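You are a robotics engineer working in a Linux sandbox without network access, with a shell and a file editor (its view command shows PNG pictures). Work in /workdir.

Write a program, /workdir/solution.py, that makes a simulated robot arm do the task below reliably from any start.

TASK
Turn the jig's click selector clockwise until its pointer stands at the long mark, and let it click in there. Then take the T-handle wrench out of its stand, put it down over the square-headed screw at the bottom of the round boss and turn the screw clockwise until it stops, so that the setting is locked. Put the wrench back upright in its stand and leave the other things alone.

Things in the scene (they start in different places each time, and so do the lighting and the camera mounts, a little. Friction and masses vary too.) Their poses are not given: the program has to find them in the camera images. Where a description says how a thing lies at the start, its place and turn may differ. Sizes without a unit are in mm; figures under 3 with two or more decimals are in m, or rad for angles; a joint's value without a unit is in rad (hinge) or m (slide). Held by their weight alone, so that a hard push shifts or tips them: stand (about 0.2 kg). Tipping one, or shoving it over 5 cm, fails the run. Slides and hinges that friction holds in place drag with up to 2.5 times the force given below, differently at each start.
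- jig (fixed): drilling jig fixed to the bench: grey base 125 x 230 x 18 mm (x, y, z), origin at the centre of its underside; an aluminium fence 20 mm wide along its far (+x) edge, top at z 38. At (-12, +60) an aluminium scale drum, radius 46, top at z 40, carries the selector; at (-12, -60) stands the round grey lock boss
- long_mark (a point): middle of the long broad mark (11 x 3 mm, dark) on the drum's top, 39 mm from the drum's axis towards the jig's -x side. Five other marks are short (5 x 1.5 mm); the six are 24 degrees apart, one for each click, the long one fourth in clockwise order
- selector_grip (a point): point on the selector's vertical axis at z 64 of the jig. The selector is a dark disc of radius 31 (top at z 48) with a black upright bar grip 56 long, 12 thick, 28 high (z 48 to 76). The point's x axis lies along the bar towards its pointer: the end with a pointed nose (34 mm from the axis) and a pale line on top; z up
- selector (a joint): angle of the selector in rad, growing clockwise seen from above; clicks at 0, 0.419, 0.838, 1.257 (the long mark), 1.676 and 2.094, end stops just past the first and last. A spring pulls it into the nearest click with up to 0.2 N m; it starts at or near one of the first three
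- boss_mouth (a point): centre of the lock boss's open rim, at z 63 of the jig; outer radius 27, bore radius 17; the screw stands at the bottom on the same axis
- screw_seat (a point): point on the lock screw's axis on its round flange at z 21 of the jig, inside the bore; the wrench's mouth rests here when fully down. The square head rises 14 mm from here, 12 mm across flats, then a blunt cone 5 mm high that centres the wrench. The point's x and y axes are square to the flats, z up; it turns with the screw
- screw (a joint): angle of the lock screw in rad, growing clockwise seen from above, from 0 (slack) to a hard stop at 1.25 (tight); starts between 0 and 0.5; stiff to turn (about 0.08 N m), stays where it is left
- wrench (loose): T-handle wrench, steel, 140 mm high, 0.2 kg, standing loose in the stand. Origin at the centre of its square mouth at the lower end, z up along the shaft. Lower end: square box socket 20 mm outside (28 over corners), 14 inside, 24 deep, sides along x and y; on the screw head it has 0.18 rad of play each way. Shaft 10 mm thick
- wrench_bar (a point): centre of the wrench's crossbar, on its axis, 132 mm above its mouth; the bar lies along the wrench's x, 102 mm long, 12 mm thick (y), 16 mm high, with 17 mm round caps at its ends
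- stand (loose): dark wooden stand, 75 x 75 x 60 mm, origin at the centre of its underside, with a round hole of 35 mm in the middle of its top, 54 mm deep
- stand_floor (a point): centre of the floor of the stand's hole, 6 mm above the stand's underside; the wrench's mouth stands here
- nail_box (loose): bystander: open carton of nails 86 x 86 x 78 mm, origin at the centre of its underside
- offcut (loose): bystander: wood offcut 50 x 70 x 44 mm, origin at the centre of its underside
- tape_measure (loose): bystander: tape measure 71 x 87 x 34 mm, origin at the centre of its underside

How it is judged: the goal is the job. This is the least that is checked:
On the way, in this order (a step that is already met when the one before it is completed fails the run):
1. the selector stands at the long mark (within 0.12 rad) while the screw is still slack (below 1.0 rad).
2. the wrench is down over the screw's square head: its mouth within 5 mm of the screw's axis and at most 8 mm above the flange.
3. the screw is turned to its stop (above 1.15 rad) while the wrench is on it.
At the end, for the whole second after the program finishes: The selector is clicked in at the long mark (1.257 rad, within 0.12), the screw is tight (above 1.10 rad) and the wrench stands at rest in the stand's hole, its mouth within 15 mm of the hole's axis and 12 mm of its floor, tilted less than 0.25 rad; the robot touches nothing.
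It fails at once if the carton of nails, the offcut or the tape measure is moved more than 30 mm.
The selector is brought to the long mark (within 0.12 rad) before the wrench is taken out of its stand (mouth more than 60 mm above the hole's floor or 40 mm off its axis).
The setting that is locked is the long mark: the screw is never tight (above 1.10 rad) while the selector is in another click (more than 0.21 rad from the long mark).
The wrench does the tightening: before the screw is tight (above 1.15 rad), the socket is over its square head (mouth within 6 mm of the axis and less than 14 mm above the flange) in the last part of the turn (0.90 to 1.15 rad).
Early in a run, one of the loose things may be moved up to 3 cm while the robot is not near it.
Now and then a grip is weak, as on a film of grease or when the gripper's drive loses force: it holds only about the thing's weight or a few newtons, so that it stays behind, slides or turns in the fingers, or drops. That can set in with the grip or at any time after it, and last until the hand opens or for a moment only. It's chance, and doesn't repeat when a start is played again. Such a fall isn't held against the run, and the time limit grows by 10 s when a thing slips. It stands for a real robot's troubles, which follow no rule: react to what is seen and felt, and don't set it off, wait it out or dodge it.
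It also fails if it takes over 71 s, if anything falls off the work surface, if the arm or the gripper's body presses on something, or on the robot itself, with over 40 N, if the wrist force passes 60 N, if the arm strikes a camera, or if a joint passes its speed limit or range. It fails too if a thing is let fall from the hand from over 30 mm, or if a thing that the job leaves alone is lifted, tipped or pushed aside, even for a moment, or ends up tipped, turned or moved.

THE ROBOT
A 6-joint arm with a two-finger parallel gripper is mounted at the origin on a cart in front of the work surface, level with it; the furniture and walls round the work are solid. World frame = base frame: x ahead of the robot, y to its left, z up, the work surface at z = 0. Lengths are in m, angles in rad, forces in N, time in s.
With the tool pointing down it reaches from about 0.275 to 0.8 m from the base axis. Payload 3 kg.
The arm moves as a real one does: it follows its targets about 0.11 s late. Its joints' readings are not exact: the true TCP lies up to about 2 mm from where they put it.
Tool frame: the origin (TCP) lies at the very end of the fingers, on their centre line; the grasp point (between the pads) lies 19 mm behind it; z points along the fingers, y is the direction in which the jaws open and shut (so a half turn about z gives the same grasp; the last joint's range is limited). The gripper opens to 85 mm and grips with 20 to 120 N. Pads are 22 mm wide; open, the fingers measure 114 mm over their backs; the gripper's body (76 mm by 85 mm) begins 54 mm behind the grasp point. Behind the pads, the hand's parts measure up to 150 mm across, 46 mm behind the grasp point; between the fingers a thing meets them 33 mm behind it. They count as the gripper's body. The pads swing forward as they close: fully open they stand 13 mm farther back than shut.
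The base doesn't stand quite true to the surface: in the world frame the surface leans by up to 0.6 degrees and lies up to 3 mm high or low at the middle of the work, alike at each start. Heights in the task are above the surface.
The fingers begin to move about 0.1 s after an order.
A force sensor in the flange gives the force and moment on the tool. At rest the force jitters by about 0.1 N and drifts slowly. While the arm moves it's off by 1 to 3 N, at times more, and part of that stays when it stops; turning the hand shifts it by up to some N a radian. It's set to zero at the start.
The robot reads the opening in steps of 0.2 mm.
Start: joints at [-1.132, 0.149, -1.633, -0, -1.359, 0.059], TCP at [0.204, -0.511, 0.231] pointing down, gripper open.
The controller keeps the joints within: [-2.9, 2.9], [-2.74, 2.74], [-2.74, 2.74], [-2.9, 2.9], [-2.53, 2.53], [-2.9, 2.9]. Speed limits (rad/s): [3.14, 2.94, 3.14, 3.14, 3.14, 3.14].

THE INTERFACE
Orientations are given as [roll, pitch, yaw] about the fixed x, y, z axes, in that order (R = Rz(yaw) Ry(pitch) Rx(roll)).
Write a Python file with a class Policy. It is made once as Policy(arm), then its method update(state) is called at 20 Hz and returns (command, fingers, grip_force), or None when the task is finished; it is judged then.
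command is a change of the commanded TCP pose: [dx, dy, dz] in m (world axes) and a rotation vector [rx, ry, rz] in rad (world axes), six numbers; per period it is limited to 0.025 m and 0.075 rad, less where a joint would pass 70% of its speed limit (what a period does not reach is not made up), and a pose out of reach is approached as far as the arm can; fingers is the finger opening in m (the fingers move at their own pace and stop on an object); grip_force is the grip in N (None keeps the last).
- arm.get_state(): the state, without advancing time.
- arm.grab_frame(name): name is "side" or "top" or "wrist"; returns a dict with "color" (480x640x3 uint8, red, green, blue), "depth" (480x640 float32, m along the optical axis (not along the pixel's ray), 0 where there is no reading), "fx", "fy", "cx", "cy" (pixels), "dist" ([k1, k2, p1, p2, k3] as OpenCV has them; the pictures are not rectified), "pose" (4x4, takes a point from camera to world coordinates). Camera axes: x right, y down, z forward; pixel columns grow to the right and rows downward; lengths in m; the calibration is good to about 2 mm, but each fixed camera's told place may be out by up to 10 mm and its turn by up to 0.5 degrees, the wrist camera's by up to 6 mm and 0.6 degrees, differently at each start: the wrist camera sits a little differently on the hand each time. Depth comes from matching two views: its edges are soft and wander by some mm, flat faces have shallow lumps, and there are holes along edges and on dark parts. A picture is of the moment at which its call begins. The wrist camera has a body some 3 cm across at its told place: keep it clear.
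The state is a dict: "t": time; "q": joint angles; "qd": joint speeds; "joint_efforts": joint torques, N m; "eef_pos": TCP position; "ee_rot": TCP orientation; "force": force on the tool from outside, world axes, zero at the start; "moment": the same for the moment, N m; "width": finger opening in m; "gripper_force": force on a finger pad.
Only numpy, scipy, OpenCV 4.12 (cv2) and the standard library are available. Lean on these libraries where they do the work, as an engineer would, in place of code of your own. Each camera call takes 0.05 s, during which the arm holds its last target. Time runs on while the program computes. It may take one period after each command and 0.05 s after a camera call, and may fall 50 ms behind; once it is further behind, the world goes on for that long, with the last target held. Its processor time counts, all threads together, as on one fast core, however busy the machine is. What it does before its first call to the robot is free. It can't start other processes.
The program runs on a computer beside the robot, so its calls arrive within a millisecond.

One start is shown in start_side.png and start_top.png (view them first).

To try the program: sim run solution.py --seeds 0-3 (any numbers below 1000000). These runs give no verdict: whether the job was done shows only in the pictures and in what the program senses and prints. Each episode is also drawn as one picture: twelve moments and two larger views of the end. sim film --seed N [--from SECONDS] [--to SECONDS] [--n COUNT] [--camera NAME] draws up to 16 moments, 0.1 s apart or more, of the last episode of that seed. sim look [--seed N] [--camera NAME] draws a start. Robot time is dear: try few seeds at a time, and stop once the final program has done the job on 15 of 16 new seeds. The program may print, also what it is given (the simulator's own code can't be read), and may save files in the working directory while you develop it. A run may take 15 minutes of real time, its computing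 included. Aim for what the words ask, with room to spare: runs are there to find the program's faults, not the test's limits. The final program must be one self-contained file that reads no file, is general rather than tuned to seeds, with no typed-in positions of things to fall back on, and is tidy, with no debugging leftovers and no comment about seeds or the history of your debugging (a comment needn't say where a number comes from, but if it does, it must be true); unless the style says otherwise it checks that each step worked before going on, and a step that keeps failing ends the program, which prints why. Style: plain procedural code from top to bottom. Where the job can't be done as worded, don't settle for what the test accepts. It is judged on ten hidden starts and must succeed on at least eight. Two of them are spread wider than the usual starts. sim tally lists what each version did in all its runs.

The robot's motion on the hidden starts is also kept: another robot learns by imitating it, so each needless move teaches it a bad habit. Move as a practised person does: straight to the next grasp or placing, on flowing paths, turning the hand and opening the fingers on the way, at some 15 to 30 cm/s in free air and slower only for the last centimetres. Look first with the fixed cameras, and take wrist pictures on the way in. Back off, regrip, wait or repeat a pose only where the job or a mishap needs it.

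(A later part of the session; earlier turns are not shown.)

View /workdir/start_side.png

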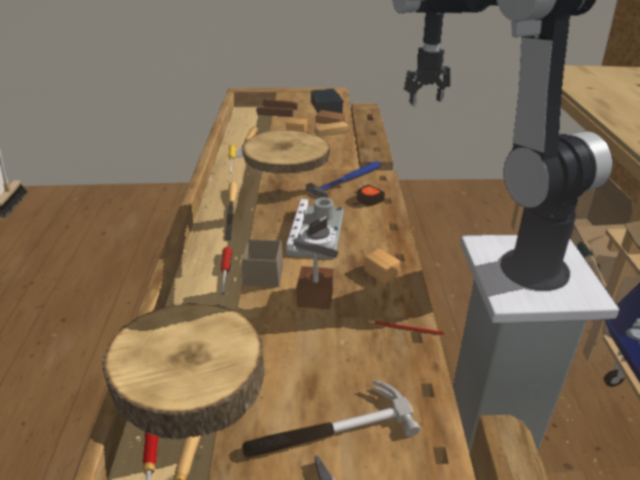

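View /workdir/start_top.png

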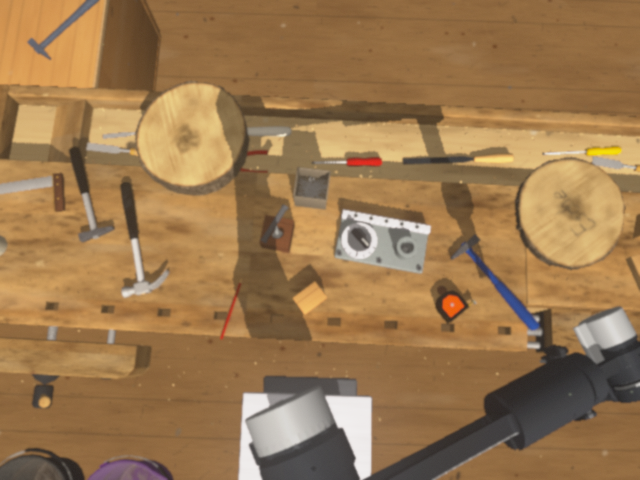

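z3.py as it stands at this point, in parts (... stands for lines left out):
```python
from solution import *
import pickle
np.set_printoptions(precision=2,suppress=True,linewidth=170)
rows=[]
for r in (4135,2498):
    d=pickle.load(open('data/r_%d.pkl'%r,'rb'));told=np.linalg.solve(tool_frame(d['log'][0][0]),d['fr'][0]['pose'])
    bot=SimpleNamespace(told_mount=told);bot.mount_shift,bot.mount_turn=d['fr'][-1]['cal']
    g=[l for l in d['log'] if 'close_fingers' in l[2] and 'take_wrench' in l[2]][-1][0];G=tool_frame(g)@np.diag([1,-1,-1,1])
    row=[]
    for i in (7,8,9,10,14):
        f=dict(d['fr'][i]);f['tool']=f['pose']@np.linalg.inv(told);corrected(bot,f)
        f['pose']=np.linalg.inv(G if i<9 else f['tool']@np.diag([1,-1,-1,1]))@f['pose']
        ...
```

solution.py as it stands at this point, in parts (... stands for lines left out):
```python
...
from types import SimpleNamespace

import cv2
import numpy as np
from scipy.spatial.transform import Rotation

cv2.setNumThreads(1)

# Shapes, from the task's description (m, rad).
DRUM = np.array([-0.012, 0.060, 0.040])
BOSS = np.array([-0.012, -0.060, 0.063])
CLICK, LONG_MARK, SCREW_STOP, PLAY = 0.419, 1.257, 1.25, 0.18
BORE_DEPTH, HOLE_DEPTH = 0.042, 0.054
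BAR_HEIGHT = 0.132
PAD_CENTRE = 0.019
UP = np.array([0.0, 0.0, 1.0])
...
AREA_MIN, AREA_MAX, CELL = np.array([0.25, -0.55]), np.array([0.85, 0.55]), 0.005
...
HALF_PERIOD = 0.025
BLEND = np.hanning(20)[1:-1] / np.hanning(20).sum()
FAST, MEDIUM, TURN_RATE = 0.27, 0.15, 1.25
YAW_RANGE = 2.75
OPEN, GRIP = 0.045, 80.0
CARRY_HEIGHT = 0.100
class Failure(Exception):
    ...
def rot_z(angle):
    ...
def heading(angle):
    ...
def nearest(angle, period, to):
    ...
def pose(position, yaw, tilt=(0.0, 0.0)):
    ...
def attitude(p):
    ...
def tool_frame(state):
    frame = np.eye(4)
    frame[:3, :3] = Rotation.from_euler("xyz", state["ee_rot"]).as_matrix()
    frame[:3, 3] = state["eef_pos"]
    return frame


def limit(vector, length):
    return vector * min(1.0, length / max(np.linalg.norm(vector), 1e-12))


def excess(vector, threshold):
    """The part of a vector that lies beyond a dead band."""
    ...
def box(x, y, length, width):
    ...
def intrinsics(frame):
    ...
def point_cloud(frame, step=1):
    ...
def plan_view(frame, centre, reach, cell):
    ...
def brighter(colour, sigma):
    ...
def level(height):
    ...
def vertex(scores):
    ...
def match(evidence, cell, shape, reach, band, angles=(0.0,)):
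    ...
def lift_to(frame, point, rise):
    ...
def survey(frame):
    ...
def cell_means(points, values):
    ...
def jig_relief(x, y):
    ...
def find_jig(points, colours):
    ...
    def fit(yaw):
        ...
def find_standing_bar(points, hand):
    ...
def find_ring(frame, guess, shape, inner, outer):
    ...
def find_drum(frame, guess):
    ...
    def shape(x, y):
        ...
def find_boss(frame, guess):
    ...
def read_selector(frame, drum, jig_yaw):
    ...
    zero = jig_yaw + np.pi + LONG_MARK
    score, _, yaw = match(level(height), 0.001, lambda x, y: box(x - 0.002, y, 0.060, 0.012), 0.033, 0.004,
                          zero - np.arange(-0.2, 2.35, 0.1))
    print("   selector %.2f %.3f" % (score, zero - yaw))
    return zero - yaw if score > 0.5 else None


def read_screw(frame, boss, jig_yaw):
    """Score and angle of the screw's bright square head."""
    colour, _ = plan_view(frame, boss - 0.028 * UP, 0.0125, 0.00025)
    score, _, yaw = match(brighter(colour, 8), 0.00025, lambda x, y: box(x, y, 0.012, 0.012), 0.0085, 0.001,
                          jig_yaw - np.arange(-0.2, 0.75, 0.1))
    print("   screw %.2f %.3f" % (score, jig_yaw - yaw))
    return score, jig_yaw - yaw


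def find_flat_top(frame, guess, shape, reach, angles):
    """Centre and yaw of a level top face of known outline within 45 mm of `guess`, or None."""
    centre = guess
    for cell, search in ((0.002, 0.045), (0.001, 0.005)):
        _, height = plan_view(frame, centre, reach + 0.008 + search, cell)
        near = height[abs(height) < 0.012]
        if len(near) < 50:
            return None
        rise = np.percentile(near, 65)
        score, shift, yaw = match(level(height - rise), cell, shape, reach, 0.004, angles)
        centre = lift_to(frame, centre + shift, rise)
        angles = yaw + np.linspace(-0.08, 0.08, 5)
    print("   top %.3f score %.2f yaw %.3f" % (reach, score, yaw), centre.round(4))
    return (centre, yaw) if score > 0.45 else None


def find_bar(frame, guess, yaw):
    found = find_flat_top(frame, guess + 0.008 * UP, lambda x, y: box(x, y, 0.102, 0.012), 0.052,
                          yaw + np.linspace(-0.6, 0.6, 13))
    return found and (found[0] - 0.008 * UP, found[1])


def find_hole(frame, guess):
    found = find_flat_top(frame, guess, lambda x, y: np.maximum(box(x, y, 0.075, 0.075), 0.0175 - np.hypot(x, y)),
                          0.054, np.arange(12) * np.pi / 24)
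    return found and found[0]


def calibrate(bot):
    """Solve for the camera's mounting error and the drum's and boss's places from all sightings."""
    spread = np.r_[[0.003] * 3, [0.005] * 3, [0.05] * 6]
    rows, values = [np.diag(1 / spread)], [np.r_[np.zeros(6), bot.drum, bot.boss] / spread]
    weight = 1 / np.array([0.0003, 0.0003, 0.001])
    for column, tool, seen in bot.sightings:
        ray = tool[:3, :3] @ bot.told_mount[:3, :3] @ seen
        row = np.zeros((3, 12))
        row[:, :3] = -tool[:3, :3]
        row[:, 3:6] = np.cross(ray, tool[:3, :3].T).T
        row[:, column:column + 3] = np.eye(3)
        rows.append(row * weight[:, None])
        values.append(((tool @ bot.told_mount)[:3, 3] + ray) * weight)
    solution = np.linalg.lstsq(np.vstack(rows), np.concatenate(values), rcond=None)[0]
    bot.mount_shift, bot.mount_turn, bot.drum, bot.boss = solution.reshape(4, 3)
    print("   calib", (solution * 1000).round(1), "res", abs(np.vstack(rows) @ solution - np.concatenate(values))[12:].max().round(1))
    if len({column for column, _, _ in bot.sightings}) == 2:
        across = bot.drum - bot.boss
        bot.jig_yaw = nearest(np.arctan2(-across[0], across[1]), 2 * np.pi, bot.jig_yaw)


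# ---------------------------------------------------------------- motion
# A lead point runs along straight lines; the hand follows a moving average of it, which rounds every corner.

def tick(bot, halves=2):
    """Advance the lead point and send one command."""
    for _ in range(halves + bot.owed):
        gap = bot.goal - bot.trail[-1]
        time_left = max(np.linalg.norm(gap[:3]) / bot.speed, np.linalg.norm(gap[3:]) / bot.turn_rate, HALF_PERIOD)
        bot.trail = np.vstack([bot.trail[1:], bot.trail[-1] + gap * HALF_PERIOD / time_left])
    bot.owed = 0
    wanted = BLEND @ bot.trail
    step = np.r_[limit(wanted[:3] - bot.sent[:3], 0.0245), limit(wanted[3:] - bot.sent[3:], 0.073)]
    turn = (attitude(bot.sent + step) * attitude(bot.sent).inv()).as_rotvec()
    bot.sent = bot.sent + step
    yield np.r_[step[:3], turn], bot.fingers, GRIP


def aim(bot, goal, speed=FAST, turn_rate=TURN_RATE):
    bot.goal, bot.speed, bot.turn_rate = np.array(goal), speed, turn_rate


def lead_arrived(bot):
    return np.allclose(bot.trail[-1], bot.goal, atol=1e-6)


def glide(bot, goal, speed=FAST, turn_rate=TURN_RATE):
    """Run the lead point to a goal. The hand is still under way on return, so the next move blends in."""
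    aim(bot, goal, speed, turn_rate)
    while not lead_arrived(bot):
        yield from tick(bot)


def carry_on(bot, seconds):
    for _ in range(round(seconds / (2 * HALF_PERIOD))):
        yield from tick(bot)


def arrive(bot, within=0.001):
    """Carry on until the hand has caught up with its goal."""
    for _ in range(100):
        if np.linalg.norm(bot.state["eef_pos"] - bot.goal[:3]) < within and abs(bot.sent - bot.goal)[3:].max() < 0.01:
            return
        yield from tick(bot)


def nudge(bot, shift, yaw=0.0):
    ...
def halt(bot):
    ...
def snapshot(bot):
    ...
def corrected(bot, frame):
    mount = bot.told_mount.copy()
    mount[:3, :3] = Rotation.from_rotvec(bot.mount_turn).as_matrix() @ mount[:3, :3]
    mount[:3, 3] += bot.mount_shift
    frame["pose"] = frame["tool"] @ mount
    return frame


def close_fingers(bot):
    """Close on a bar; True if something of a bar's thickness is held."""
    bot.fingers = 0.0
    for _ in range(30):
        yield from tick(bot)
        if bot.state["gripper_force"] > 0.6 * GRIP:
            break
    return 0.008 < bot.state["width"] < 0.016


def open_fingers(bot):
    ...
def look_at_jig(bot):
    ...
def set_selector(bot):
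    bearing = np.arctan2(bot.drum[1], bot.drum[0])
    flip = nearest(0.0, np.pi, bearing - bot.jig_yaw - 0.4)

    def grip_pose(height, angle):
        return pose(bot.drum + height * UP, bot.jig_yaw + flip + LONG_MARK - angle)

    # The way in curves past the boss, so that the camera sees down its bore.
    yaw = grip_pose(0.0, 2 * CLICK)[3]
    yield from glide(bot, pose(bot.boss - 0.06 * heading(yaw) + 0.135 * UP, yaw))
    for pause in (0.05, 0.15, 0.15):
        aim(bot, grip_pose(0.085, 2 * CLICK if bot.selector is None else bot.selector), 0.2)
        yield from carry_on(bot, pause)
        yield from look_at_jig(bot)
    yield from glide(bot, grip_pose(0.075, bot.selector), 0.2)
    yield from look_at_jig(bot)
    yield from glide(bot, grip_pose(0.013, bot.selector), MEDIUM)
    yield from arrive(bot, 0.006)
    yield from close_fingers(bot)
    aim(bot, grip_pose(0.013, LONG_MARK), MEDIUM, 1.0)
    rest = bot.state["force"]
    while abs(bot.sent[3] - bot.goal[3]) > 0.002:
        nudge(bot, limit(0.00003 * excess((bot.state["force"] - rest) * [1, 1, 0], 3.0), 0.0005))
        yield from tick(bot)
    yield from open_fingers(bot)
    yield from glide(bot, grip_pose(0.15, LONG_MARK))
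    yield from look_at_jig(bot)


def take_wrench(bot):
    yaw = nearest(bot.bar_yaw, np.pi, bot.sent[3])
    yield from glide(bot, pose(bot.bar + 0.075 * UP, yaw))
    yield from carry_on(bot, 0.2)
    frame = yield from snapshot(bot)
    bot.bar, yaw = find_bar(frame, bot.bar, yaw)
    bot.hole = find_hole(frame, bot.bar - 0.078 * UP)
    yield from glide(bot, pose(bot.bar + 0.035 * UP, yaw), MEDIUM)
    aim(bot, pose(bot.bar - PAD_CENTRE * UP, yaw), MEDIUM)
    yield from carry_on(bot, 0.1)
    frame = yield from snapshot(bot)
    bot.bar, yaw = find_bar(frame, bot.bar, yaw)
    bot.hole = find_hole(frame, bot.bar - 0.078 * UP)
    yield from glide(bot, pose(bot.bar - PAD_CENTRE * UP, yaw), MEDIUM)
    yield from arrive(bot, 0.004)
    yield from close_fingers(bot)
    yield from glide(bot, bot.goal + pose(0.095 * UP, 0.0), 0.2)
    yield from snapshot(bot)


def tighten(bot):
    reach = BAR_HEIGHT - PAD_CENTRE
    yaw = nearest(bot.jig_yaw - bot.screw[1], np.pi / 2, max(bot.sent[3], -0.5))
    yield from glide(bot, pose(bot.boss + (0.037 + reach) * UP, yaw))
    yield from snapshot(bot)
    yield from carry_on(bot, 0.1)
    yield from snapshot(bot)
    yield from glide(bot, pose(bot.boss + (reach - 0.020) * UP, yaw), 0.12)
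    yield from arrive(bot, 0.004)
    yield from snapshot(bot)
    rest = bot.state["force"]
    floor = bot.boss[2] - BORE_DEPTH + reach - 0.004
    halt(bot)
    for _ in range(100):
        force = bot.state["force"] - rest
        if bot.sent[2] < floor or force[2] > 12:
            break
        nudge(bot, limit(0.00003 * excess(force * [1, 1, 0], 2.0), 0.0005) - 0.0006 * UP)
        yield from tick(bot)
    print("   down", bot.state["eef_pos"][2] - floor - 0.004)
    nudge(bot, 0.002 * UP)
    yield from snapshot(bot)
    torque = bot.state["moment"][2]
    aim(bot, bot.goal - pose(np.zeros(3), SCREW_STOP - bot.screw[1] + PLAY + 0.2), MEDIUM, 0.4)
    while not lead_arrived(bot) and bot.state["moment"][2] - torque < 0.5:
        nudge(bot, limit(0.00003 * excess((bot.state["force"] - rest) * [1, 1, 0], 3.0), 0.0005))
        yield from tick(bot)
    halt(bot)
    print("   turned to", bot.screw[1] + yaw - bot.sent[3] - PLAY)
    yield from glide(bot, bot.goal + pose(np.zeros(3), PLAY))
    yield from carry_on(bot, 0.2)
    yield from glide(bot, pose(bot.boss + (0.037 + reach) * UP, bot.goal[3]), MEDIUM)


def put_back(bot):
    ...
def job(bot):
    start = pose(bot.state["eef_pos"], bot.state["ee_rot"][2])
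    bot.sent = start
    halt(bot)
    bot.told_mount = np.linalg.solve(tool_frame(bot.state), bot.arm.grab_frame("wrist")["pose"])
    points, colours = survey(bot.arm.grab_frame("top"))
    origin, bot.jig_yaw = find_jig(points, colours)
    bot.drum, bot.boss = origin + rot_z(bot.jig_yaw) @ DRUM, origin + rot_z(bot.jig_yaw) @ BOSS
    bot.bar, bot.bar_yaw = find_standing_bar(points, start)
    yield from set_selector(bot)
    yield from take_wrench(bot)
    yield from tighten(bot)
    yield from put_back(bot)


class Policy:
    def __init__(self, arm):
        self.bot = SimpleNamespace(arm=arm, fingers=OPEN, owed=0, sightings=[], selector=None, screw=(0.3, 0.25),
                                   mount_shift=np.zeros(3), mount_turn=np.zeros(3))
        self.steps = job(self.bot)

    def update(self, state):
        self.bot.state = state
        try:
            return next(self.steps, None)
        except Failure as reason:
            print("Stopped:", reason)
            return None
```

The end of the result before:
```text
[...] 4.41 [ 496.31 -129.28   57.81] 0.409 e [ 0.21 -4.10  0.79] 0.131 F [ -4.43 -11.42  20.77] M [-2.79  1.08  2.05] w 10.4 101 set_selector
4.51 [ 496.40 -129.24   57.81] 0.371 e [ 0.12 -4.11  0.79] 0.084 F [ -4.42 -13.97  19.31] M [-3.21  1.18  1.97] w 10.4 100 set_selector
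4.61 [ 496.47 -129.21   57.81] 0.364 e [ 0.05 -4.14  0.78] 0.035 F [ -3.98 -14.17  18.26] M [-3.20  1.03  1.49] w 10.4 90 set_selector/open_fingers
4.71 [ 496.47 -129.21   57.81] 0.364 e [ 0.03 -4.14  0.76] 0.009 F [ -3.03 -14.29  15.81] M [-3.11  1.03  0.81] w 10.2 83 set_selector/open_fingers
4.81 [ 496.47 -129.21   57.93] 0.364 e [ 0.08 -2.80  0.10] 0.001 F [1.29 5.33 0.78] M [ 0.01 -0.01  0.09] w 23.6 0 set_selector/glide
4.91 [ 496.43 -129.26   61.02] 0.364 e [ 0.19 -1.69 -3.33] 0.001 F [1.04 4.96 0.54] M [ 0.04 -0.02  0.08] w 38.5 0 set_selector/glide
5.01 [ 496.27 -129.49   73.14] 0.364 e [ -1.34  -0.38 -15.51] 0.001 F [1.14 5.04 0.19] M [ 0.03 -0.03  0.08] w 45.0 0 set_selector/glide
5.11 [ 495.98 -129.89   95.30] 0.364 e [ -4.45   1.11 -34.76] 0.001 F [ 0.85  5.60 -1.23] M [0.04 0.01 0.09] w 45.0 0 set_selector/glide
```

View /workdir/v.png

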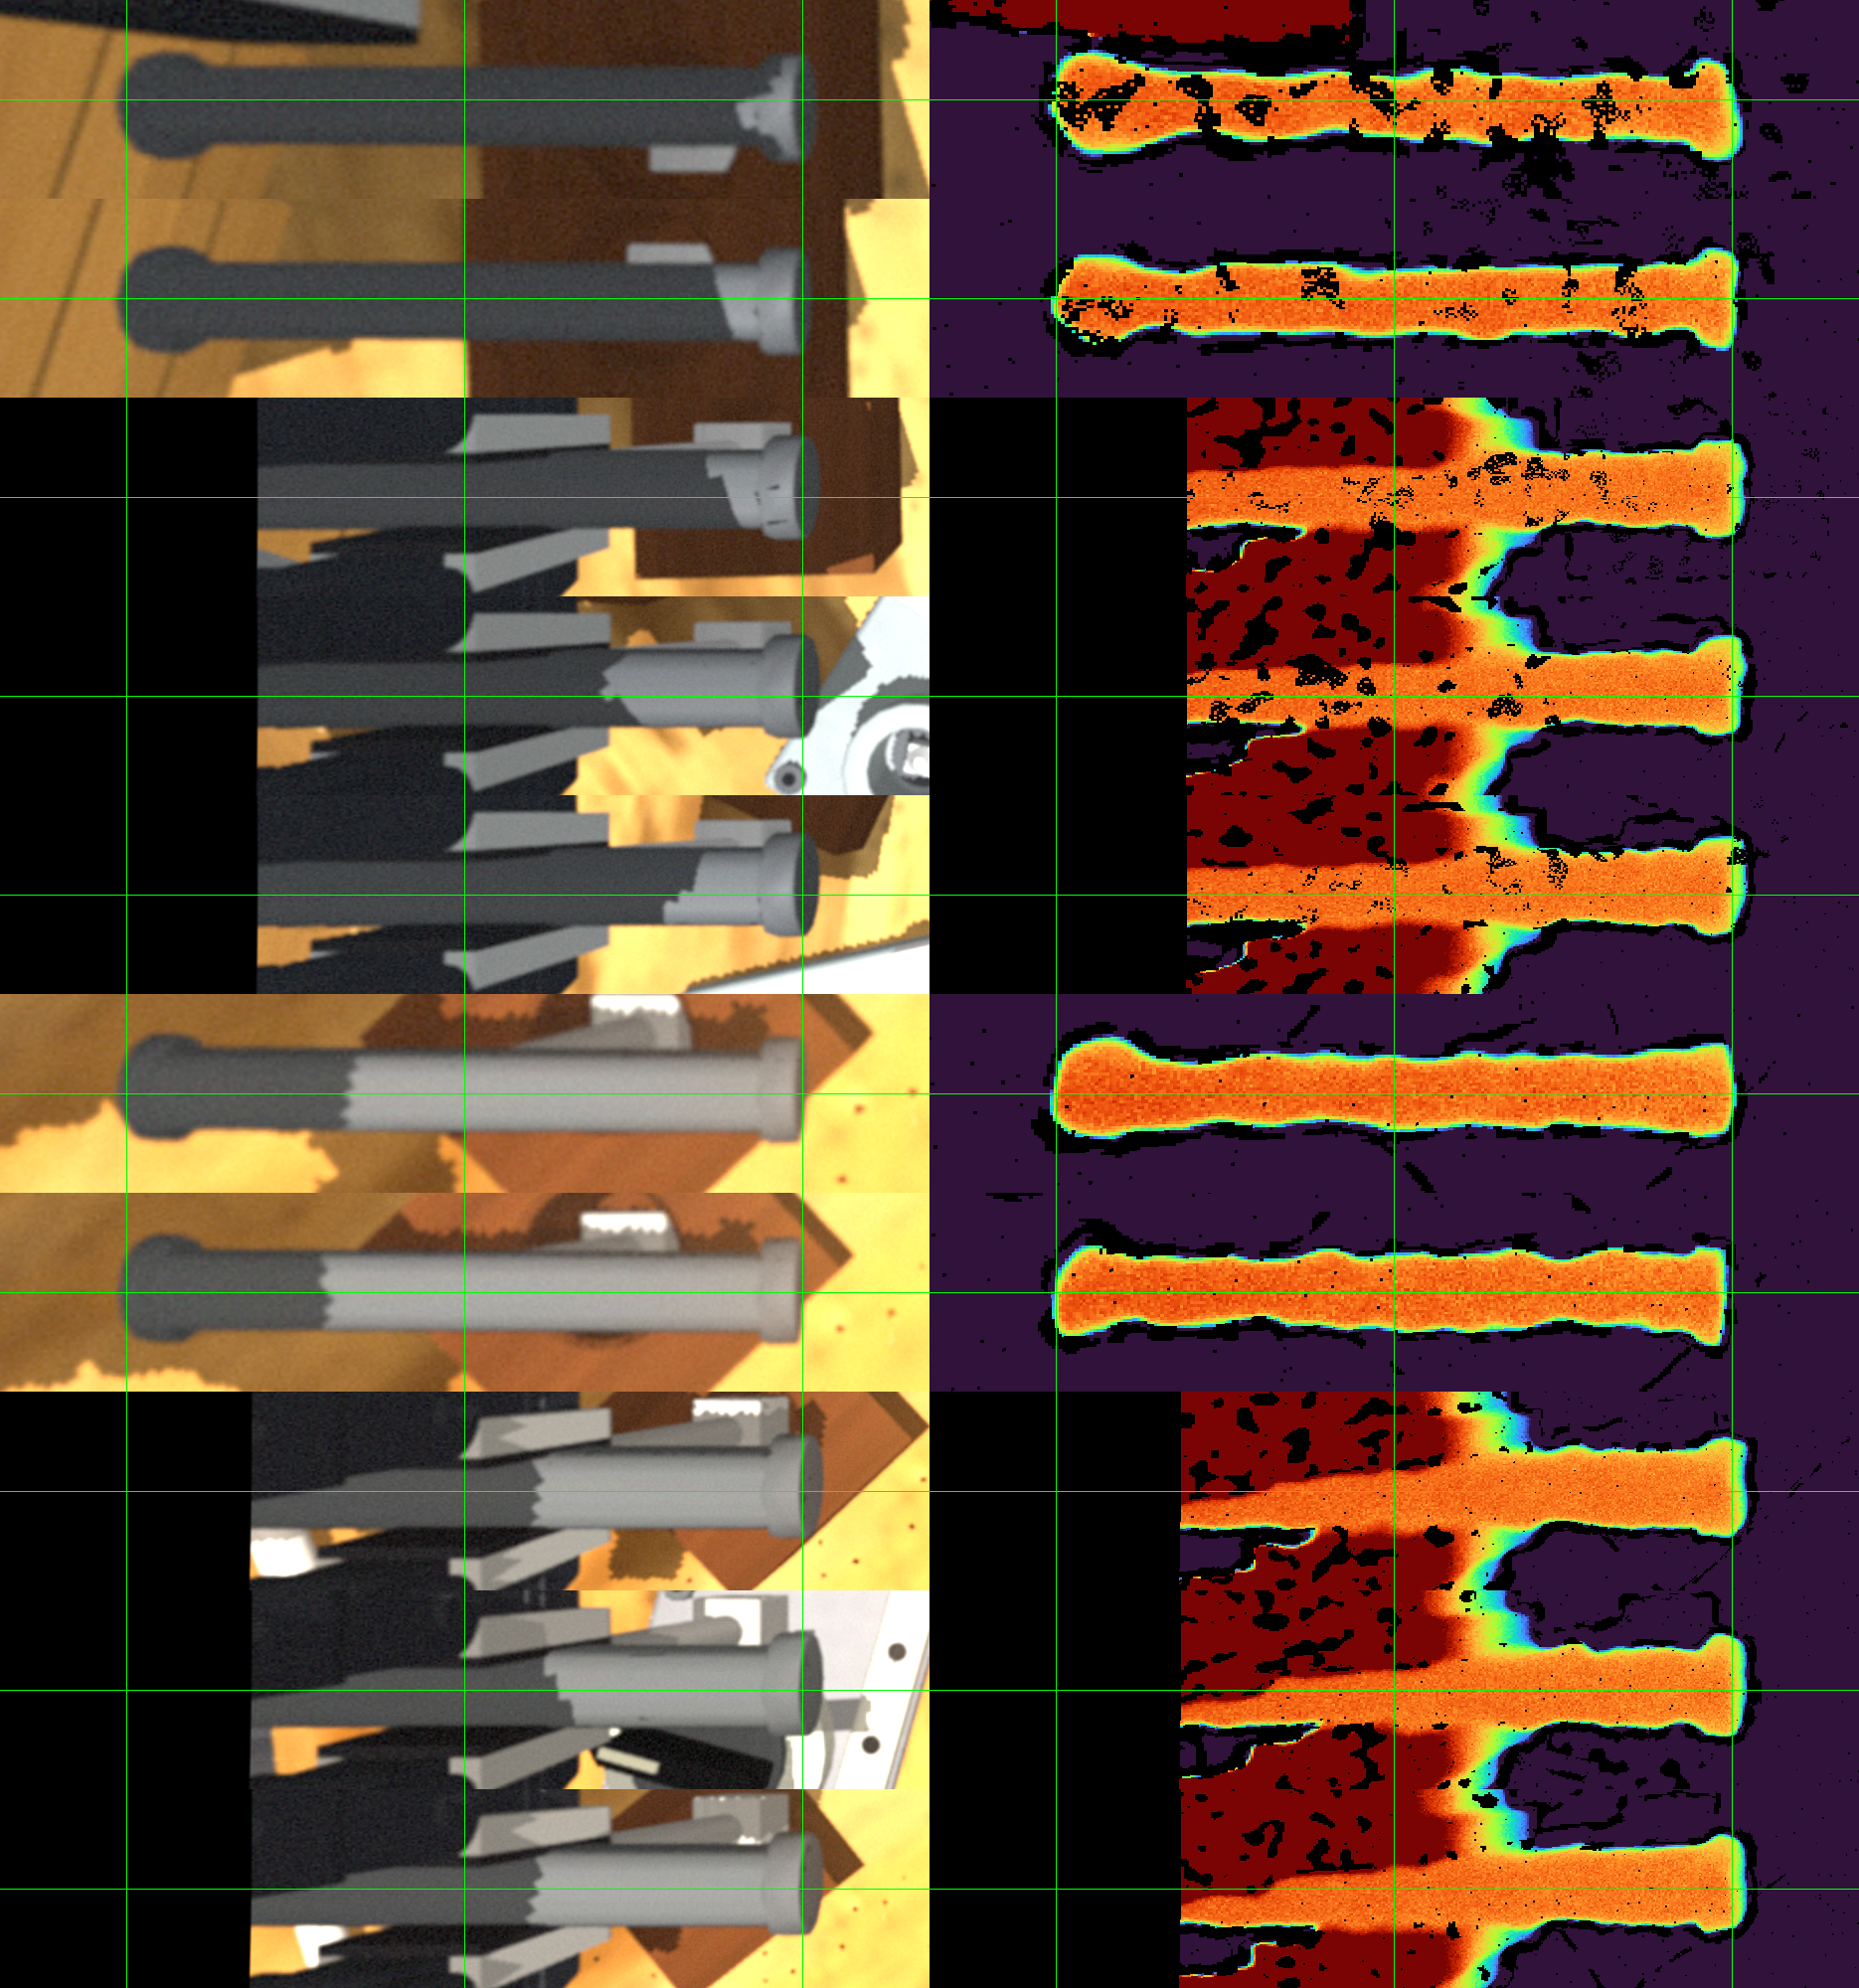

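```bash
cd /workdir; cat > edit1.py <<'E'
s=open('solution.py').read()
def sub(a,b,new):
    global s
    i=s.index(a);j=s.index(b,i);s=s[:i]+new+s[j:]
sub('# Shapes, from','# -------','''# Shapes (m, rad).
DRUM = np.array([-0.012, 0.060, 0.040])     # centre of the drum's top, in the jig
BOSS = np.array([-0.012, -0.060, 0.063])    # centre of the boss's rim, in the jig
CLICK, LONG_MARK, SCREW_STOP, PLAY = 0.419, 1.257, 1.25, 0.18
BORE_DEPTH, HOLE_DEPTH = 0.042, 0.054
BAR_HEIGHT = 0.132                          # crossbar's centre above the wrench's mouth
PAD_CENTRE = 0.019                          # grasp point behind the TCP
SENSOR_LEVER = 0.19                         # force sensor behind the TCP
UP = np.array([0.0, 0.0, 1.0])

# The patch of bench that is searched, and the cell size of its height map.
AREA_MIN, AREA_MAX, CELL = np.array([0.25, -0.55]), np.array([0.85, 0.55]), 0.005

# Motion.
HALF_PERIOD = 0.025
BLEND = np.hanning(20)[1:-1] / np.hanning(20).sum()
FAST, MEDIUM, SLOW, TURN_RATE = 0.27, 0.17, 0.11, 1.25
WRIST_RANGE = 2.75                          # how far the last joint may be turned
OPEN, GRIP = 0.042, 80.0
CARRY = 0.038                               # the mouth's clearance over the boss and the stand


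class Failure(Exception):
    """A step keeps failing: the program ends."""


class Mishap(Exception):
    """The wrench is out of the hand and has to be taken anew."""


''')
sub('def pose(','def limit(','''def pose(position, yaw, pitch=0.0, roll=0.0):
    """A hand pose. The hand's frame is the tool's turned over, so its z runs up the fingers; yaw is unwrapped."""
    return np.r_[position, yaw, pitch, roll]


def attitude(p):
    return Rotation.from_euler("ZYX", p[3:])


def hand_frame(state):
    frame = np.eye(4)
    frame[:3, :3] = Rotation.from_euler("xyz", state["ee_rot"]).as_matrix() * [1, -1, -1]
    frame[:3, 3] = state["eef_pos"]
    return frame


def pick_yaw(yaw, period, place, prefer, sweep=0.0):
    """Of the equivalent yaws, the one nearest `prefer` that leaves the last joint room to turn `sweep` clockwise."""
    bearing = np.arctan2(place[1], place[0])
    options = nearest(yaw, period, bearing) + period * np.arange(-2, 3)
    options = options[(options < bearing + WRIST_RANGE) & (options - sweep > bearing - WRIST_RANGE)]
    return options[np.argmin(abs(options - prefer))] if len(options) else nearest(yaw, period, bearing + sweep / 2)


def unit(vector):
    return vector / np.linalg.norm(vector)


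''')
sub('def read_screw(','def calibrate(','''def read_screw(frame, boss, jig_yaw):
    """Score and angle of the screw's bright square head; the score is 0 if the rim hides part of it."""
    head = boss - 0.028 * UP
    sight = frame["pose"][:3, 3] - head
    if np.hypot(*sight[:2]) > 0.33 * sight[2]:
        return 0.0, 0.0
    colour, _ = plan_view(frame, head, 0.0125, 0.00025)
    score, _, yaw = match(brighter(colour, 8), 0.00025, lambda x, y: box(x, y, 0.012, 0.012), 0.0085, 0.001,
                          jig_yaw - np.arange(-0.15, 1.41, 0.12))
    print("   screw %.2f %.3f" % (score, jig_yaw - yaw))
    return score, jig_yaw - yaw


def find_hole(frame, guess):
    """Centre of the stand's top near `guess`, or None."""
    def shape(x, y):
        return np.maximum(box(x, y, 0.075, 0.075), 0.0175 - np.hypot(x, y))

    centre, angles = guess, np.arange(12) * np.pi / 24
    for cell, search in ((0.002, 0.045), (0.001, 0.005)):
        _, height = plan_view(frame, centre, 0.062 + search, cell)
        score, shift, yaw = match(level(height), cell, shape, 0.054, 0.004, angles)
        k = (np.arange(len(height)) - len(height) // 2) * cell
        top = height[(np.hypot(k - shift[0], k[:, None] - shift[1]) < 0.036) & (abs(height) < 0.008)]
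        if len(top) < 50:
            return None
        centre = lift_to(frame, centre + shift, np.median(top))
        angles = yaw + np.linspace(-0.08, 0.08, 5)
    print("   hole score %.2f yaw %.3f" % (score, yaw), centre.round(4))
    return centre if score > 0.5 else None


def fit_bar(points):
    """Fit the crossbar's top: a point on the bar's axis, its direction, and its two ends along it; or None."""
    ridge = points
    for tolerance in (0.012, 0.008, 0.006):
        if len(ridge) < 60:
            return None
        along, origin = cv2.fitLine(np.float32(ridge[::len(ridge) // 400 + 1]), cv2.DIST_L1, 0, 0.01, 0.01).reshape(2, 3)
        ridge = points[np.linalg.norm(np.cross(points - origin, along), axis=1) < tolerance]
    if len(ridge) < 60:
        return None
    along = np.float64(along) * np.sign(along[0])
    ends = np.percentile((ridge - origin) @ along, [0.5, 99.5]) + [-0.0005, 0.0005]
    return origin - 0.0075 * unit(UP - along * along[2]), along, ends


def find_bar(frame, guess):
    """Centre and direction of the standing wrench's crossbar near `guess`, or None."""
    points, _ = point_cloud(frame, 2)
    offset = points - guess
    found = fit_bar(points[(np.hypot(*offset[:, :2].T) < 0.11) & (abs(offset[:, 2] - 0.005) < 0.03)])
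    if found is not None: print("   bar", (found[0] + found[1] * found[2].mean()).round(4), found[1].round(3), np.ptp(found[2]).round(4))
    if found is None or abs(np.ptp(found[2]) - 0.102) > 0.006:
        return None
    origin, along, ends = found
    return origin + along * ends.mean(), along


def find_held_bar(frame):
    """The crossbar's centre and pitch in the hand's frame, from its end under the camera; or None."""
    points, _ = point_cloud(dict(frame, pose=np.linalg.solve(frame["hand"], frame["pose"])), 2)
    x, y, z = points.T
    found = fit_bar(points[(abs(y) < 0.003) & (x > -0.02) & (x < 0.1) & (z > -0.03) & (z < 0.06)])
    if found is None:
        return None
    origin, along, ends = found
    print("   held", (origin + along * (ends[1] - 0.051)).round(4), "%.3f" % -np.arcsin(along[2]))
    return (origin + along * (ends[1] - 0.051)) * [1, 0, 1], -np.arcsin(along[2])


def find_finger_gap(frame, width):
    """The point midway between the grey flanks of the open pads, in the camera's frame, or None."""
    flank_axes = np.eye(4)[[1, 2, 0, 3]]
    view = dict(frame, pose=flank_axes @ np.linalg.solve(frame["hand"], frame["pose"]))
    flanks = []
    for side in (-1, 1):
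        guess = np.array([side * (width / 2 + 0.004), 0.036, 0.011])
        colour, _ = plan_view(view, guess, 0.019, 0.00025)
        score, shift, _ = match(brighter(colour, 10), 0.00025, lambda x, y: abs(x) - 0.0025, 0.006, 0.001)
        print("   flank %.2f" % score, (guess + shift).round(4))
        if score < 0.5:
            return None
        flanks.append(guess + shift)
    if abs(flanks[1][0] - flanks[0][0] - width - 0.008) > 0.008:
        return None
    return np.linalg.solve(view["pose"], np.r_[np.mean(flanks, 0), 1.0])[:3]


''')
sub('def calibrate(','# -------','''def calibrate(bot):
    """Solve for the camera's mounting error and the drum's and boss's places from all sightings so far.

    Unknowns, three each: the camera's shift and turn in the hand's frame, the drum, the boss.
    """
    def sighting(hand, seen):
        ray = hand[:3, :3] @ bot.told_mount[:3, :3] @ seen
        row = np.c_[-hand[:3, :3], np.cross(ray, hand[:3, :3].T).T, np.zeros((3, 6))]
        return row, (hand @ bot.told_mount)[:3, 3] + ray

    spread = np.r_[[0.003] * 3, [0.005] * 3, [0.05] * 6]
    rows, values = [np.diag(1 / spread)], [np.r_[np.zeros(6), bot.drum, bot.boss] / spread]
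    if bot.finger_gap is not None:
        row, value = sighting(np.eye(4), bot.finger_gap)
        rows.append(row[1:2] / 0.0002)
        values.append(value[1:2] / 0.0002)
    noise = np.array([0.0003, 0.0003, 0.001])
    for column, hand, seen in bot.sightings:
        row, value = sighting(hand, seen)
        row[:, column:column + 3] = np.eye(3)
        rows.append(row / noise[:, None])
        values.append(value / noise)
    solution = np.linalg.lstsq(np.vstack(rows), np.concatenate(values), rcond=None)[0]
    bot.mount_shift, bot.mount_turn, bot.drum, bot.boss = solution.reshape(4, 3)
    print("   calib", (solution * 1000).round(1).tolist(), "res", abs(np.vstack(rows) @ solution - np.concatenate(values))[12:].max().round(1))
    if len({column for column, _, _ in bot.sightings}) == 2:
        across = bot.drum - bot.boss
        bot.jig_yaw = nearest(np.arctan2(-across[0], across[1]), 2 * np.pi, bot.jig_yaw)


''')
sub('def tick(','def aim(','''def tick(bot, halves=2):
    """Advance the lead point and send one command."""
    if bot.holding and bot.state["width"] < 0.005:
        raise Mishap("the wrench slipped out of the fingers")
    for _ in range(halves + bot.owed):
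        gap = bot.goal - bot.trail[-1]
        time_left = max(np.linalg.norm(gap[:3]) / bot.speed, np.linalg.norm(gap[3:]) / bot.turn_rate, HALF_PERIOD)
        bot.trail = np.vstack([bot.trail[1:], bot.trail[-1] + gap * HALF_PERIOD / time_left])
    bot.owed = 0
    wanted = BLEND @ bot.trail
    step = np.r_[limit(wanted[:3] - bot.sent[:3], 0.0245), limit(wanted[3:] - bot.sent[3:], 0.073)]
    turn = (attitude(bot.sent + step) * attitude(bot.sent).inv()).as_rotvec()
    bot.sent = bot.sent + step
    yield np.r_[step[:3], turn], bot.fingers, GRIP


''')
sub('def arrive(','class Policy','''def near_goal(bot, within):
    return np.linalg.norm(bot.state["eef_pos"] - bot.goal[:3]) < within


def arrive(bot, within):
    """Carry on until the hand is this near its goal, or as near as it gets."""
    for _ in range(120):
        if near_goal(bot, within) and abs(bot.sent - bot.goal)[3:].max() < 0.02:
            return
        if np.allclose(bot.sent, bot.goal) and abs(bot.state["qd"]).max() < 0.01:
            return
        yield from tick(bot)


def nudge(bot, shift, yaw=0.0):
    """Displace the whole motion at once, without smoothing."""
    bot.trail = bot.trail + pose(shift, yaw)
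    bot.goal = bot.goal + pose(shift, yaw)


def halt(bot):
    bot.trail = np.tile(bot.sent, (len(BLEND), 1))
    bot.goal = bot.sent.copy()


def felt(bot, rest, lever):
    """Force since the state `rest` on a point `lever` below the sensor; sideways, the moments tell it better."""
    moment = bot.state["moment"] - rest["moment"]
    return np.array([-moment[1] / lever, moment[0] / lever, bot.state["force"][2] - rest["force"][2]])


def snapshot(bot):
    """Take a wrist picture on the move; longer steps before and after it bridge the camera's pause."""
    yield from tick(bot, 3)
    bot.owed = 1
    frame = dict(bot.arm.grab_frame("wrist"))
    frame["hand"] = frame["pose"] @ np.linalg.inv(bot.told_mount)
    mount = bot.told_mount.copy()
    mount[:3, :3] = Rotation.from_rotvec(bot.mount_turn).as_matrix() @ mount[:3, :3]
    mount[:3, 3] += bot.mount_shift
    frame["pose"] = frame["hand"] @ mount
    return frame


def close_fingers(bot):
    """Close on a bar; True if something of a bar's thickness is between the pads."""
    bot.fingers = 0.0
    for _ in range(14):
        yield from tick(bot)
        if bot.state["gripper_force"] > 0.6 * GRIP:
            break
    return 0.006 < bot.state["width"] < 0.016


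def open_fingers(bot):
    bot.fingers, bot.holding = OPEN, False
    free = min(bot.state["width"] + 0.005, 0.03)
    for _ in range(14):
        yield from tick(bot)
        if bot.state["width"] > free:
            break


# ---------------------------------------------------------------- the selector

def look_at_jig(bot):
    """Take a wrist picture and update all that it shows of the jig. Returns the picture."""
    frame = yield from snapshot(bot)
    drum = None if bot.holding else find_drum(frame, bot.drum)
    boss = find_boss(frame, bot.boss)
    for column, point in ((6, drum), (9, boss)):
        if point is not None:
            bot.sightings.append((column, frame["hand"], np.linalg.solve(frame["pose"], np.r_[point, 1.0])[:3]))
            calibrate(bot)
    angle = None if drum is None else read_selector(frame, drum, bot.jig_yaw)
    if angle is not None:
        bot.selector = angle
    if boss is not None:
        bot.screw_score, bot.screw = max((bot.screw_score, bot.screw), read_screw(frame, boss, bot.jig_yaw))
    return frame


def set_selector(bot):
    """Turn the selector to the long mark, and see it there on the way up."""
    bearing = np.arctan2(bot.drum[1], bot.drum[0])
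    flip = nearest(0.0, np.pi, bearing - bot.jig_yaw - CLICK)

    def over(height, angle):
        return pose(bot.drum + height * UP, bot.jig_yaw + flip + LONG_MARK - (2 * CLICK if angle is None else angle))

    # The way in curves past the boss, so that the camera sees down its bore.
    yaw = over(0.0, None)[3]
    yield from glide(bot, pose(bot.boss - 0.06 * heading(yaw) + 0.135 * UP, yaw))
    for pause in (0.05, 0.15, 0.15):
        aim(bot, over(0.085, bot.selector), 0.2)
        yield from carry_on(bot, pause)
        yield from look_at_jig(bot)

    for _ in range(4):
        yield from glide(bot, over(0.075, bot.selector), 0.2)
        yield from look_at_jig(bot)
        if bot.selector is not None:
            yield from glide(bot, over(0.014, bot.selector), MEDIUM)
            yield from arrive(bot, 0.008)
            rest = bot.state
            if (yield from close_fingers(bot)):
                aim(bot, over(0.014, LONG_MARK), SLOW, 0.85)
                for _ in range(80):
                    turned = abs(bot.sent[3] - bot.goal[3]) < 0.002
                    if turned and abs(bot.state["moment"][2] - rest["moment"][2]) < 1.0 or bot.state["width"] > 0.017:
                        break
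                    nudge(bot, limit(0.00003 * excess(felt(bot, rest, SENSOR_LEVER), 4.0), 0.0004))
                    yield from tick(bot)
                halt(bot)
            yield from open_fingers(bot)
        bot.selector = None
        yield from glide(bot, pose(bot.drum + 0.15 * UP, bot.goal[3]))
        yield from look_at_jig(bot)
        if bot.selector is None:
            yield from arrive(bot, 0.005)
            yield from look_at_jig(bot)
        if bot.selector is not None and abs(bot.selector - LONG_MARK) < 0.08:
            return
        print("The selector is not seen at the long mark; trying again.")
    raise Failure("the selector could not be set to the long mark")


# ---------------------------------------------------------------- the wrench

def holder_floor(bot, point):
    """Floor centre of the holder nearer to a point: the screw's flange or the stand's hole. And whether it's the former."""
    on_screw = np.linalg.norm((point - bot.boss)[:2]) < np.linalg.norm((point - bot.hole)[:2])
    return (bot.boss - BORE_DEPTH * UP if on_screw else bot.hole - HOLE_DEPTH * UP), on_screw


def look_at_wrench(bot):
    """Take a wrist picture and update the standing wrench's crossbar and the stand; True if the bar was seen."""
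    frame = yield from snapshot(bot)
    found = find_bar(frame, bot.bar)
    if found is not None:
        bot.bar, bot.bar_along = found
    if not holder_floor(bot, bot.bar)[1]:
        hole = find_hole(frame, bot.hole)
        bot.hole = bot.hole if hole is None else hole
    return found is not None


def grasp_pose(bot, standoff):
    """The hand in line with the standing wrench, leaning as it does, `standoff` short of the grasp."""
    floor, on_screw = holder_floor(bot, bot.bar)
    lean = excess((bot.bar - floor) * [1, 1, 0], 0.008) if standoff < 0.05 else np.zeros(3)
    axis = unit(1.4 * lean + BAR_HEIGHT * UP)
    along = unit(bot.bar_along - axis * (bot.bar_along @ axis))
    sweep = SCREW_STOP - bot.screw + 0.4 if on_screw and not bot.tight else 0.0
    yaw = pick_yaw(np.arctan2(along[1], along[0]), np.pi, bot.bar, bot.goal[3], sweep)
    along *= np.sign(along @ heading(yaw))
    _, pitch, roll = Rotation.from_matrix(np.c_[along, np.cross(axis, along), axis]).as_euler("ZYX")
    return pose(bot.bar + (standoff - PAD_CENTRE) * axis, yaw, pitch, roll)


def take_wrench(bot):
    """Grasp the standing wrench by the middle of its crossbar, looking on the way in."""
    yield from glide(bot, grasp_pose(bot, 0.09))
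    yield from carry_on(bot, 0.15)
    for _ in range(3):
        if (yield from look_at_wrench(bot)):
            break
        yield from arrive(bot, 0.005)
    else:
        raise Mishap("the wrench is not standing where it was expected")
    yield from glide(bot, grasp_pose(bot, 0.049), MEDIUM)
    yield from look_at_wrench(bot)
    yield from glide(bot, grasp_pose(bot, 0.0), MEDIUM)
    yield from arrive(bot, 0.006)
    bot.rest = bot.state
    if not (yield from close_fingers(bot)):
        raise Mishap("the fingers missed the crossbar")
    bot.holding, bot.slipped = True, False
    bot.mouth_in_hand, bot.pitch_in_hand = (PAD_CENTRE - BAR_HEIGHT) * UP, 0.0


def holding_pose(bot, mouth, yaw):
    """The hand pose that holds the wrench upright with its mouth at a point."""
    p = pose(mouth, yaw, -bot.pitch_in_hand)
    p[:3] -= attitude(p).apply(bot.mouth_in_hand)
    return p


def mouth_position(bot):
    return (hand_frame(bot.state) @ np.r_[bot.mouth_in_hand, 1.0])[:3]


def check_hold(bot, frame):
    """Take over the wrench's place in the hand from a picture if it has slid or turned; True if so."""
    found = find_held_bar(frame)
    if found is None:
        return False
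    bar, pitch = found
    mouth = bar - BAR_HEIGHT * np.array([np.sin(pitch), 0.0, np.cos(pitch)])
    if np.linalg.norm(mouth - bot.mouth_in_hand) < 0.005:
        return False
    print("The wrench has shifted in the fingers.")
    bot.mouth_in_hand, bot.pitch_in_hand, bot.slipped = mouth, pitch, True
    return True


def carry_to(bot, top, yaw):
    """Draw the wrench out of its holder and head for the point above `top`; returns as the hand nears it."""
    height = max(bot.boss[2], bot.hole[2]) + CARRY
    axis = attitude(bot.goal).apply(UP) if not bot.slipped else UP
    rise = height - (bot.goal[:3] + attitude(bot.goal).apply(bot.mouth_in_hand))[2]
    if rise > 0.02:
        yield from glide(bot, bot.goal + pose(min(rise, 0.035) * axis, 0.0), SLOW)
        aim(bot, bot.goal + pose((rise - min(rise, 0.035)) * axis, 0.0), MEDIUM)
        yield from carry_on(bot, 0.1)
        if check_hold(bot, (yield from snapshot(bot))):
            aim(bot, pose(np.r_[bot.goal[:2], holding_pose(bot, height * UP, yaw)[2]], *bot.goal[3:]), MEDIUM)
        yield from glide(bot, bot.goal, MEDIUM)
    yield from glide(bot, holding_pose(bot, np.r_[top[:2], height], yaw))


def feel_down(bot, floor, wriggle):
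    """Lower the mouth to `floor`, giving way sideways and rocking it round if it catches; True if it got there."""
    rest, caught, rocked = bot.state, 0, 0.0
    halt(bot)
    for _ in range(120):
        force = felt(bot, rest, SENSOR_LEVER - bot.mouth_in_hand[2])
        left = mouth_position(bot)[2] - floor[2]
        if left < 0.0035 and force[2] > 2.5 or left < 0.0012:
            print("   down %.4f" % left, (mouth_position(bot) - floor).round(4), force.round(1), "caught", caught)
            return True
        caught += force[2] > 4.0
        if caught > 60:
            break
        rock = wriggle * np.sin(max(caught - 8, 0) * 2 * np.pi / 48)
        stride = 0.0008 if left > 0.011 or left < 0.005 else 0.0014
        nudge(bot, limit(0.0002 * excess(force * [1, 1, 0], 0.3), 0.0005)
              - np.clip(stride * (1 - force[2] / 7.0), -0.001, stride) * UP, rock - rocked)
        rocked = rock
        yield from tick(bot)
    return False


def seat_wrench(bot):
    """Put the held wrench down over the screw's head."""
    for _ in range(4):
        def over(height):
            yaw = pick_yaw(bot.jig_yaw - bot.screw, np.pi / 2, bot.boss, bot.goal[3], SCREW_STOP - bot.screw + 0.6)
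            return holding_pose(bot, bot.boss + height * UP, yaw)

        yield from carry_to(bot, bot.boss, over(0.0)[3])
        check_hold(bot, (yield from look_at_jig(bot)))
        yield from glide(bot, over(0.025), MEDIUM)
        yield from glide(bot, over(-0.021), SLOW)
        yield from arrive(bot, 0.004)
        seated = yield from feel_down(bot, bot.boss - BORE_DEPTH * UP, 0.3)
        if seated:
            check_hold(bot, (yield from snapshot(bot)))
            if mouth_position(bot)[2] < bot.boss[2] - BORE_DEPTH + 0.006:
                return
        print("The wrench did not go down over the screw; trying again.")
    raise Failure("the wrench will not go over the screw's head")


def turn_screw(bot):
    """Turn the seated wrench clockwise until the screw stops."""
    if bot.slipped:
        raise Mishap("the wrench sits askew in the fingers")
    start, rest = bot.sent[3], bot.rest
    bot.screw += nearest(bot.jig_yaw - start - bot.screw, np.pi / 2, 0.0)
    to_stop = SCREW_STOP - bot.screw + PLAY
    screw_before, torque_before, bot.screw_score = bot.screw, bot.state["moment"][2], 0.0
    aim(bot, bot.goal - pose(np.zeros(3), to_stop + 0.45))
    while bot.state["moment"][2] - torque_before < 0.55:
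        turned = start - bot.sent[3]
        bot.screw = np.clip(screw_before + turned - PLAY, screw_before, SCREW_STOP)
        if bot.state["width"] > 0.015 or turned > to_stop + 0.44:
            raise Mishap("the wrench does not follow the hand")
        bot.turn_rate = 0.9 if start - bot.trail[-1, 3] < to_stop - 0.05 else 0.35
        force = felt(bot, rest, SENSOR_LEVER - bot.mouth_in_hand[2])
        nudge(bot, limit(0.00005 * excess(force * [1, 1, 0], 1.5), 0.0003) + 0.00003 * max(force[2] - 6.0, 0.0) * UP)
        yield from tick(bot)
    halt(bot)
    print("   stop at", screw_before + start - bot.sent[3] - PLAY)
    if start - bot.sent[3] < to_stop - 0.12:
        raise Mishap("the wrench jammed short of the screw's stop")
    bot.tight = True
    yield from glide(bot, bot.goal + pose(np.zeros(3), 0.22))


def put_back(bot):
    """Stand the held wrench in the stand's hole, let go, and see it upright on the way up."""
    yaw = pick_yaw(bot.goal[3], 0.5, bot.hole, bot.goal[3])
    for _ in range(3):
        yield from carry_to(bot, bot.hole, yaw)
        frame = yield from snapshot(bot)
        check_hold(bot, frame)
        hole = find_hole(frame, bot.hole)
        bot.hole = bot.hole if hole is None else hole
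        yield from glide(bot, holding_pose(bot, bot.hole + 0.025 * UP, yaw), MEDIUM)
        yield from glide(bot, holding_pose(bot, bot.hole + (0.003 - HOLE_DEPTH) * UP, yaw), SLOW)
        yield from arrive(bot, 0.003)
        if (yield from feel_down(bot, bot.hole - (HOLE_DEPTH + 0.002) * UP, 0.0)):
            break
        print("The wrench did not go down into the stand; trying again.")
    else:
        raise Failure("the wrench will not go into its stand")
    bot.bar = mouth_position(bot) + BAR_HEIGHT * UP
    yield from open_fingers(bot)
    yield from glide(bot, bot.goal + pose(0.075 * attitude(bot.goal).apply(UP), 0.0), MEDIUM)
    yield from arrive(bot, 0.008)
    seen = yield from look_at_wrench(bot)
    if not seen or np.linalg.norm(bot.bar - bot.hole - (BAR_HEIGHT - HOLE_DEPTH) * UP) > 0.012:
        raise Mishap("the wrench does not stand upright in its stand")


def recover(bot):
    """Let go, and find where the wrench is now."""
    if bot.holding:
        floor, _ = holder_floor(bot, mouth_position(bot))
        bot.bar, bot.bar_along = floor + BAR_HEIGHT * UP, heading(bot.sent[3])
    halt(bot)
    yield from open_fingers(bot)
    yield from glide(bot, pose(np.r_[bot.sent[:2], max(bot.sent[2], bot.bar[2] + 0.07)], bot.sent[3]), MEDIUM)


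# ---------------------------------------------------------------- the job

def look_round(bot):
    """Find the jig and the wrench with the top camera, and the fingers with the wrist camera."""
    frame = dict(bot.arm.grab_frame("wrist"), hand=hand_frame(bot.state))
    bot.told_mount = np.linalg.solve(frame["hand"], frame["pose"])
    bot.finger_gap = find_finger_gap(frame, bot.state["width"])
    for camera in ("top", "top", "side"):
        points, colours = survey(bot.arm.grab_frame(camera))
        bot.jig = bot.jig or find_jig(points, colours)
        bot.wrench = bot.wrench or find_standing_bar(points, bot.state["eef_pos"])
        if bot.jig and bot.wrench:
            break
    else:
        raise Failure("the jig or the wrench is not to be seen")
    origin, bot.jig_yaw = bot.jig
    bot.drum, bot.boss = origin + rot_z(bot.jig_yaw) @ DRUM, origin + rot_z(bot.jig_yaw) @ BOSS
    bot.bar, bot.bar_along = bot.wrench[0], heading(bot.wrench[1])


def job(bot):
    bot.sent = pose(bot.state["eef_pos"], *Rotation.from_matrix(hand_frame(bot.state)[:3, :3]).as_euler("ZYX"))
    halt(bot)
    look_round(bot)
    yield from set_selector(bot)
    bot.bar[2] += bot.drum[2] - DRUM[2]
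    bot.hole = bot.bar - (BAR_HEIGHT - HOLE_DEPTH) * UP
    for _ in range(6):
        try:
            yield from take_wrench(bot)
            if not bot.tight:
                floor, on_screw = holder_floor(bot, bot.bar)
                if not on_screw or np.linalg.norm(bot.bar - floor - BAR_HEIGHT * UP) > 0.007:
                    yield from seat_wrench(bot)
                yield from turn_screw(bot)
            yield from put_back(bot)
            print("Done: selector at the long mark, screw tight, wrench in its stand.")
            return
        except Mishap as what:
            print(f"Taking the wrench anew: {what}.")
            yield from recover(bot)
    raise Failure("the wrench keeps getting away")


''')
sub('        self.bot = Simple','        self.steps','''        self.bot = SimpleNamespace(
            arm=arm, fingers=OPEN, owed=0, holding=False, tight=False, jig=None, wrench=None, sightings=[],
            mount_shift=np.zeros(3), mount_turn=np.zeros(3), selector=None, screw=0.25, screw_score=0.35)
''')
s=s.replace('''    print("   down %.4f" % left, (mouth''','''    print("   down %.4f" % left, (mouth''')
s=s.replace('''        yield from arrive(bot, 0.004)
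        seated =''','''        yield from arrive(bot, 0.004)
        bot.rest = bot.state
        seated =''')
open('solution.py','w').write(s)
E
python3 edit1.py; cat > z4.py <<'E'
from solution import *
import pickle,glob,time
for p in sorted(glob.glob('data/s*')):
    d=pickle.load(open(p,'rb'));f=dict(d['wrist'],hand=hand_frame(d['st']));t=time.time();find_finger_gap(f,d['st']['width']);print(time.time()-t)
for r in (4135,2498):
    d=pickle.load(open('data/r_%d.pkl'%r,'rb'));told=np.linalg.solve(hand_frame(d['log'][0][0]),d['fr'][0]['pose'])
    sh,tu=[np.array(v)*[1,-1,-1] for v in d['fr'][-1]['cal']];m=told.copy();m[:3,:3]=Rotation.from_rotvec(tu).as_matrix()@m[:3,:3];m[:3,3]+=sh
    g=[l for l in d['log'] if 'close_fingers' in l[2] and 'take_wrench' in l[2]][-1][1];bar=g[:3]+.019*UP;print(bar,g[3])
    for i in range(7,16):
        f=dict(d['fr'][i]);f['hand']=f['pose']@np.linalg.inv(told);f['pose']=f['hand']@m;t=time.time()
        if i in(7,8,15): find_bar(f,bar);find_hole(f,bar-.078*UP)
        else: find_held_bar(f)
        print(i,round(time.time()-t,3))
E
python3 z4.py
```

```text
   flank 1.00 [-0.0482  0.0439  0.011 ]
   flank 0.99 [0.0416 0.047  0.011 ]
0.007012128829956055
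   flank 0.97 [-0.0481  0.0456  0.011 ]
   flank 0.98 [0.0464 0.0458 0.011 ]
0.003955841064453125
   flank 1.00 [-0.0427  0.047   0.011 ]
   flank 0.92 [0.0481 0.047  0.011 ]
0.004200458526611328
   flank 1.00 [-0.0462  0.047   0.011 ]
   flank 1.00 [0.042  0.0444 0.011 ]
0.003606557846069336
   flank 0.89 [-0.051   0.0269  0.011 ]
   flank 0.90 [0.0486 0.0287 0.011 ]
0.004494190216064453
   flank 0.96 [-0.0481  0.0298  0.011 ]
   flank 0.97 [0.0467 0.0378 0.011 ]
0.0038967132568359375
[ 0.48629111 -0.03954459  0.14413406] 0.29909743895692187
   bar [ 0.4848 -0.0394  0.1444] [ 0.951  0.31  -0.016] 0.1029
   hole score 0.66 yaw 0.269 [ 0.4852 -0.0385  0.0662]
7 0.028
   bar [ 0.4859 -0.0393  0.1442] [ 0.957  0.289 -0.011] 0.1013
   hole score 0.70 yaw 0.277 [ 0.4854 -0.0384  0.0663]
8 0.029
   held [-0.0009 -0.      0.019 ] 0.020
9 0.011
   held [-0.0009  0.0002  0.0188] 0.007
10 0.01
   held [-0.0009  0.      0.0188] 0.009
11 0.011
   held [-0.0006 -0.0003  0.0188] 0.008
12 0.011
   held [-0.0006 -0.0003  0.0189] 0.009
13 0.01
   held [-0.0008 -0.0001  0.019 ] 0.019
14 0.01
   bar [ 0.4849 -0.0388  0.1445] [ 0.986 -0.168 -0.024] 0.1012
   hole score 0.69 yaw 0.261 [ 0.4825 -0.0387  0.0663]
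15 0.027
[0.56514203 0.27490579 0.142869  ] -0.9289273799712474
   bar [0.565  0.2753 0.1431] [ 0.603 -0.798 -0.013] 0.1016
   hole score 0.70 yaw 1.471 [0.5637 0.2756 0.0649]
7 0.027
   bar [0.5648 0.2755 0.1433] [ 0.615 -0.789 -0.012] 0.0998
   hole score 0.69 yaw 1.467 [0.5641 0.2755 0.0649]
8 0.026
   held [-0.0005 -0.0001  0.0194] 0.027
9 0.01
   held [-0.0002  0.0001  0.0192] 0.018
10 0.01
   held [-0.0005  0.0002  0.0192] 0.027
11 0.011
   held [-0.0006  0.0001  0.0192] 0.026
12 0.01
   held [-0.0005  0.      0.0192] 0.020
13 0.01
   held [-0.0005  0.0004  0.0193] 0.026
14 0.01
   bar [0.5645 0.2767 0.1432] [ 0.533 -0.846 -0.008] 0.1008
   hole score 0.71 yaw 1.467 [0.5627 0.2756 0.0651]
15 0.027
```

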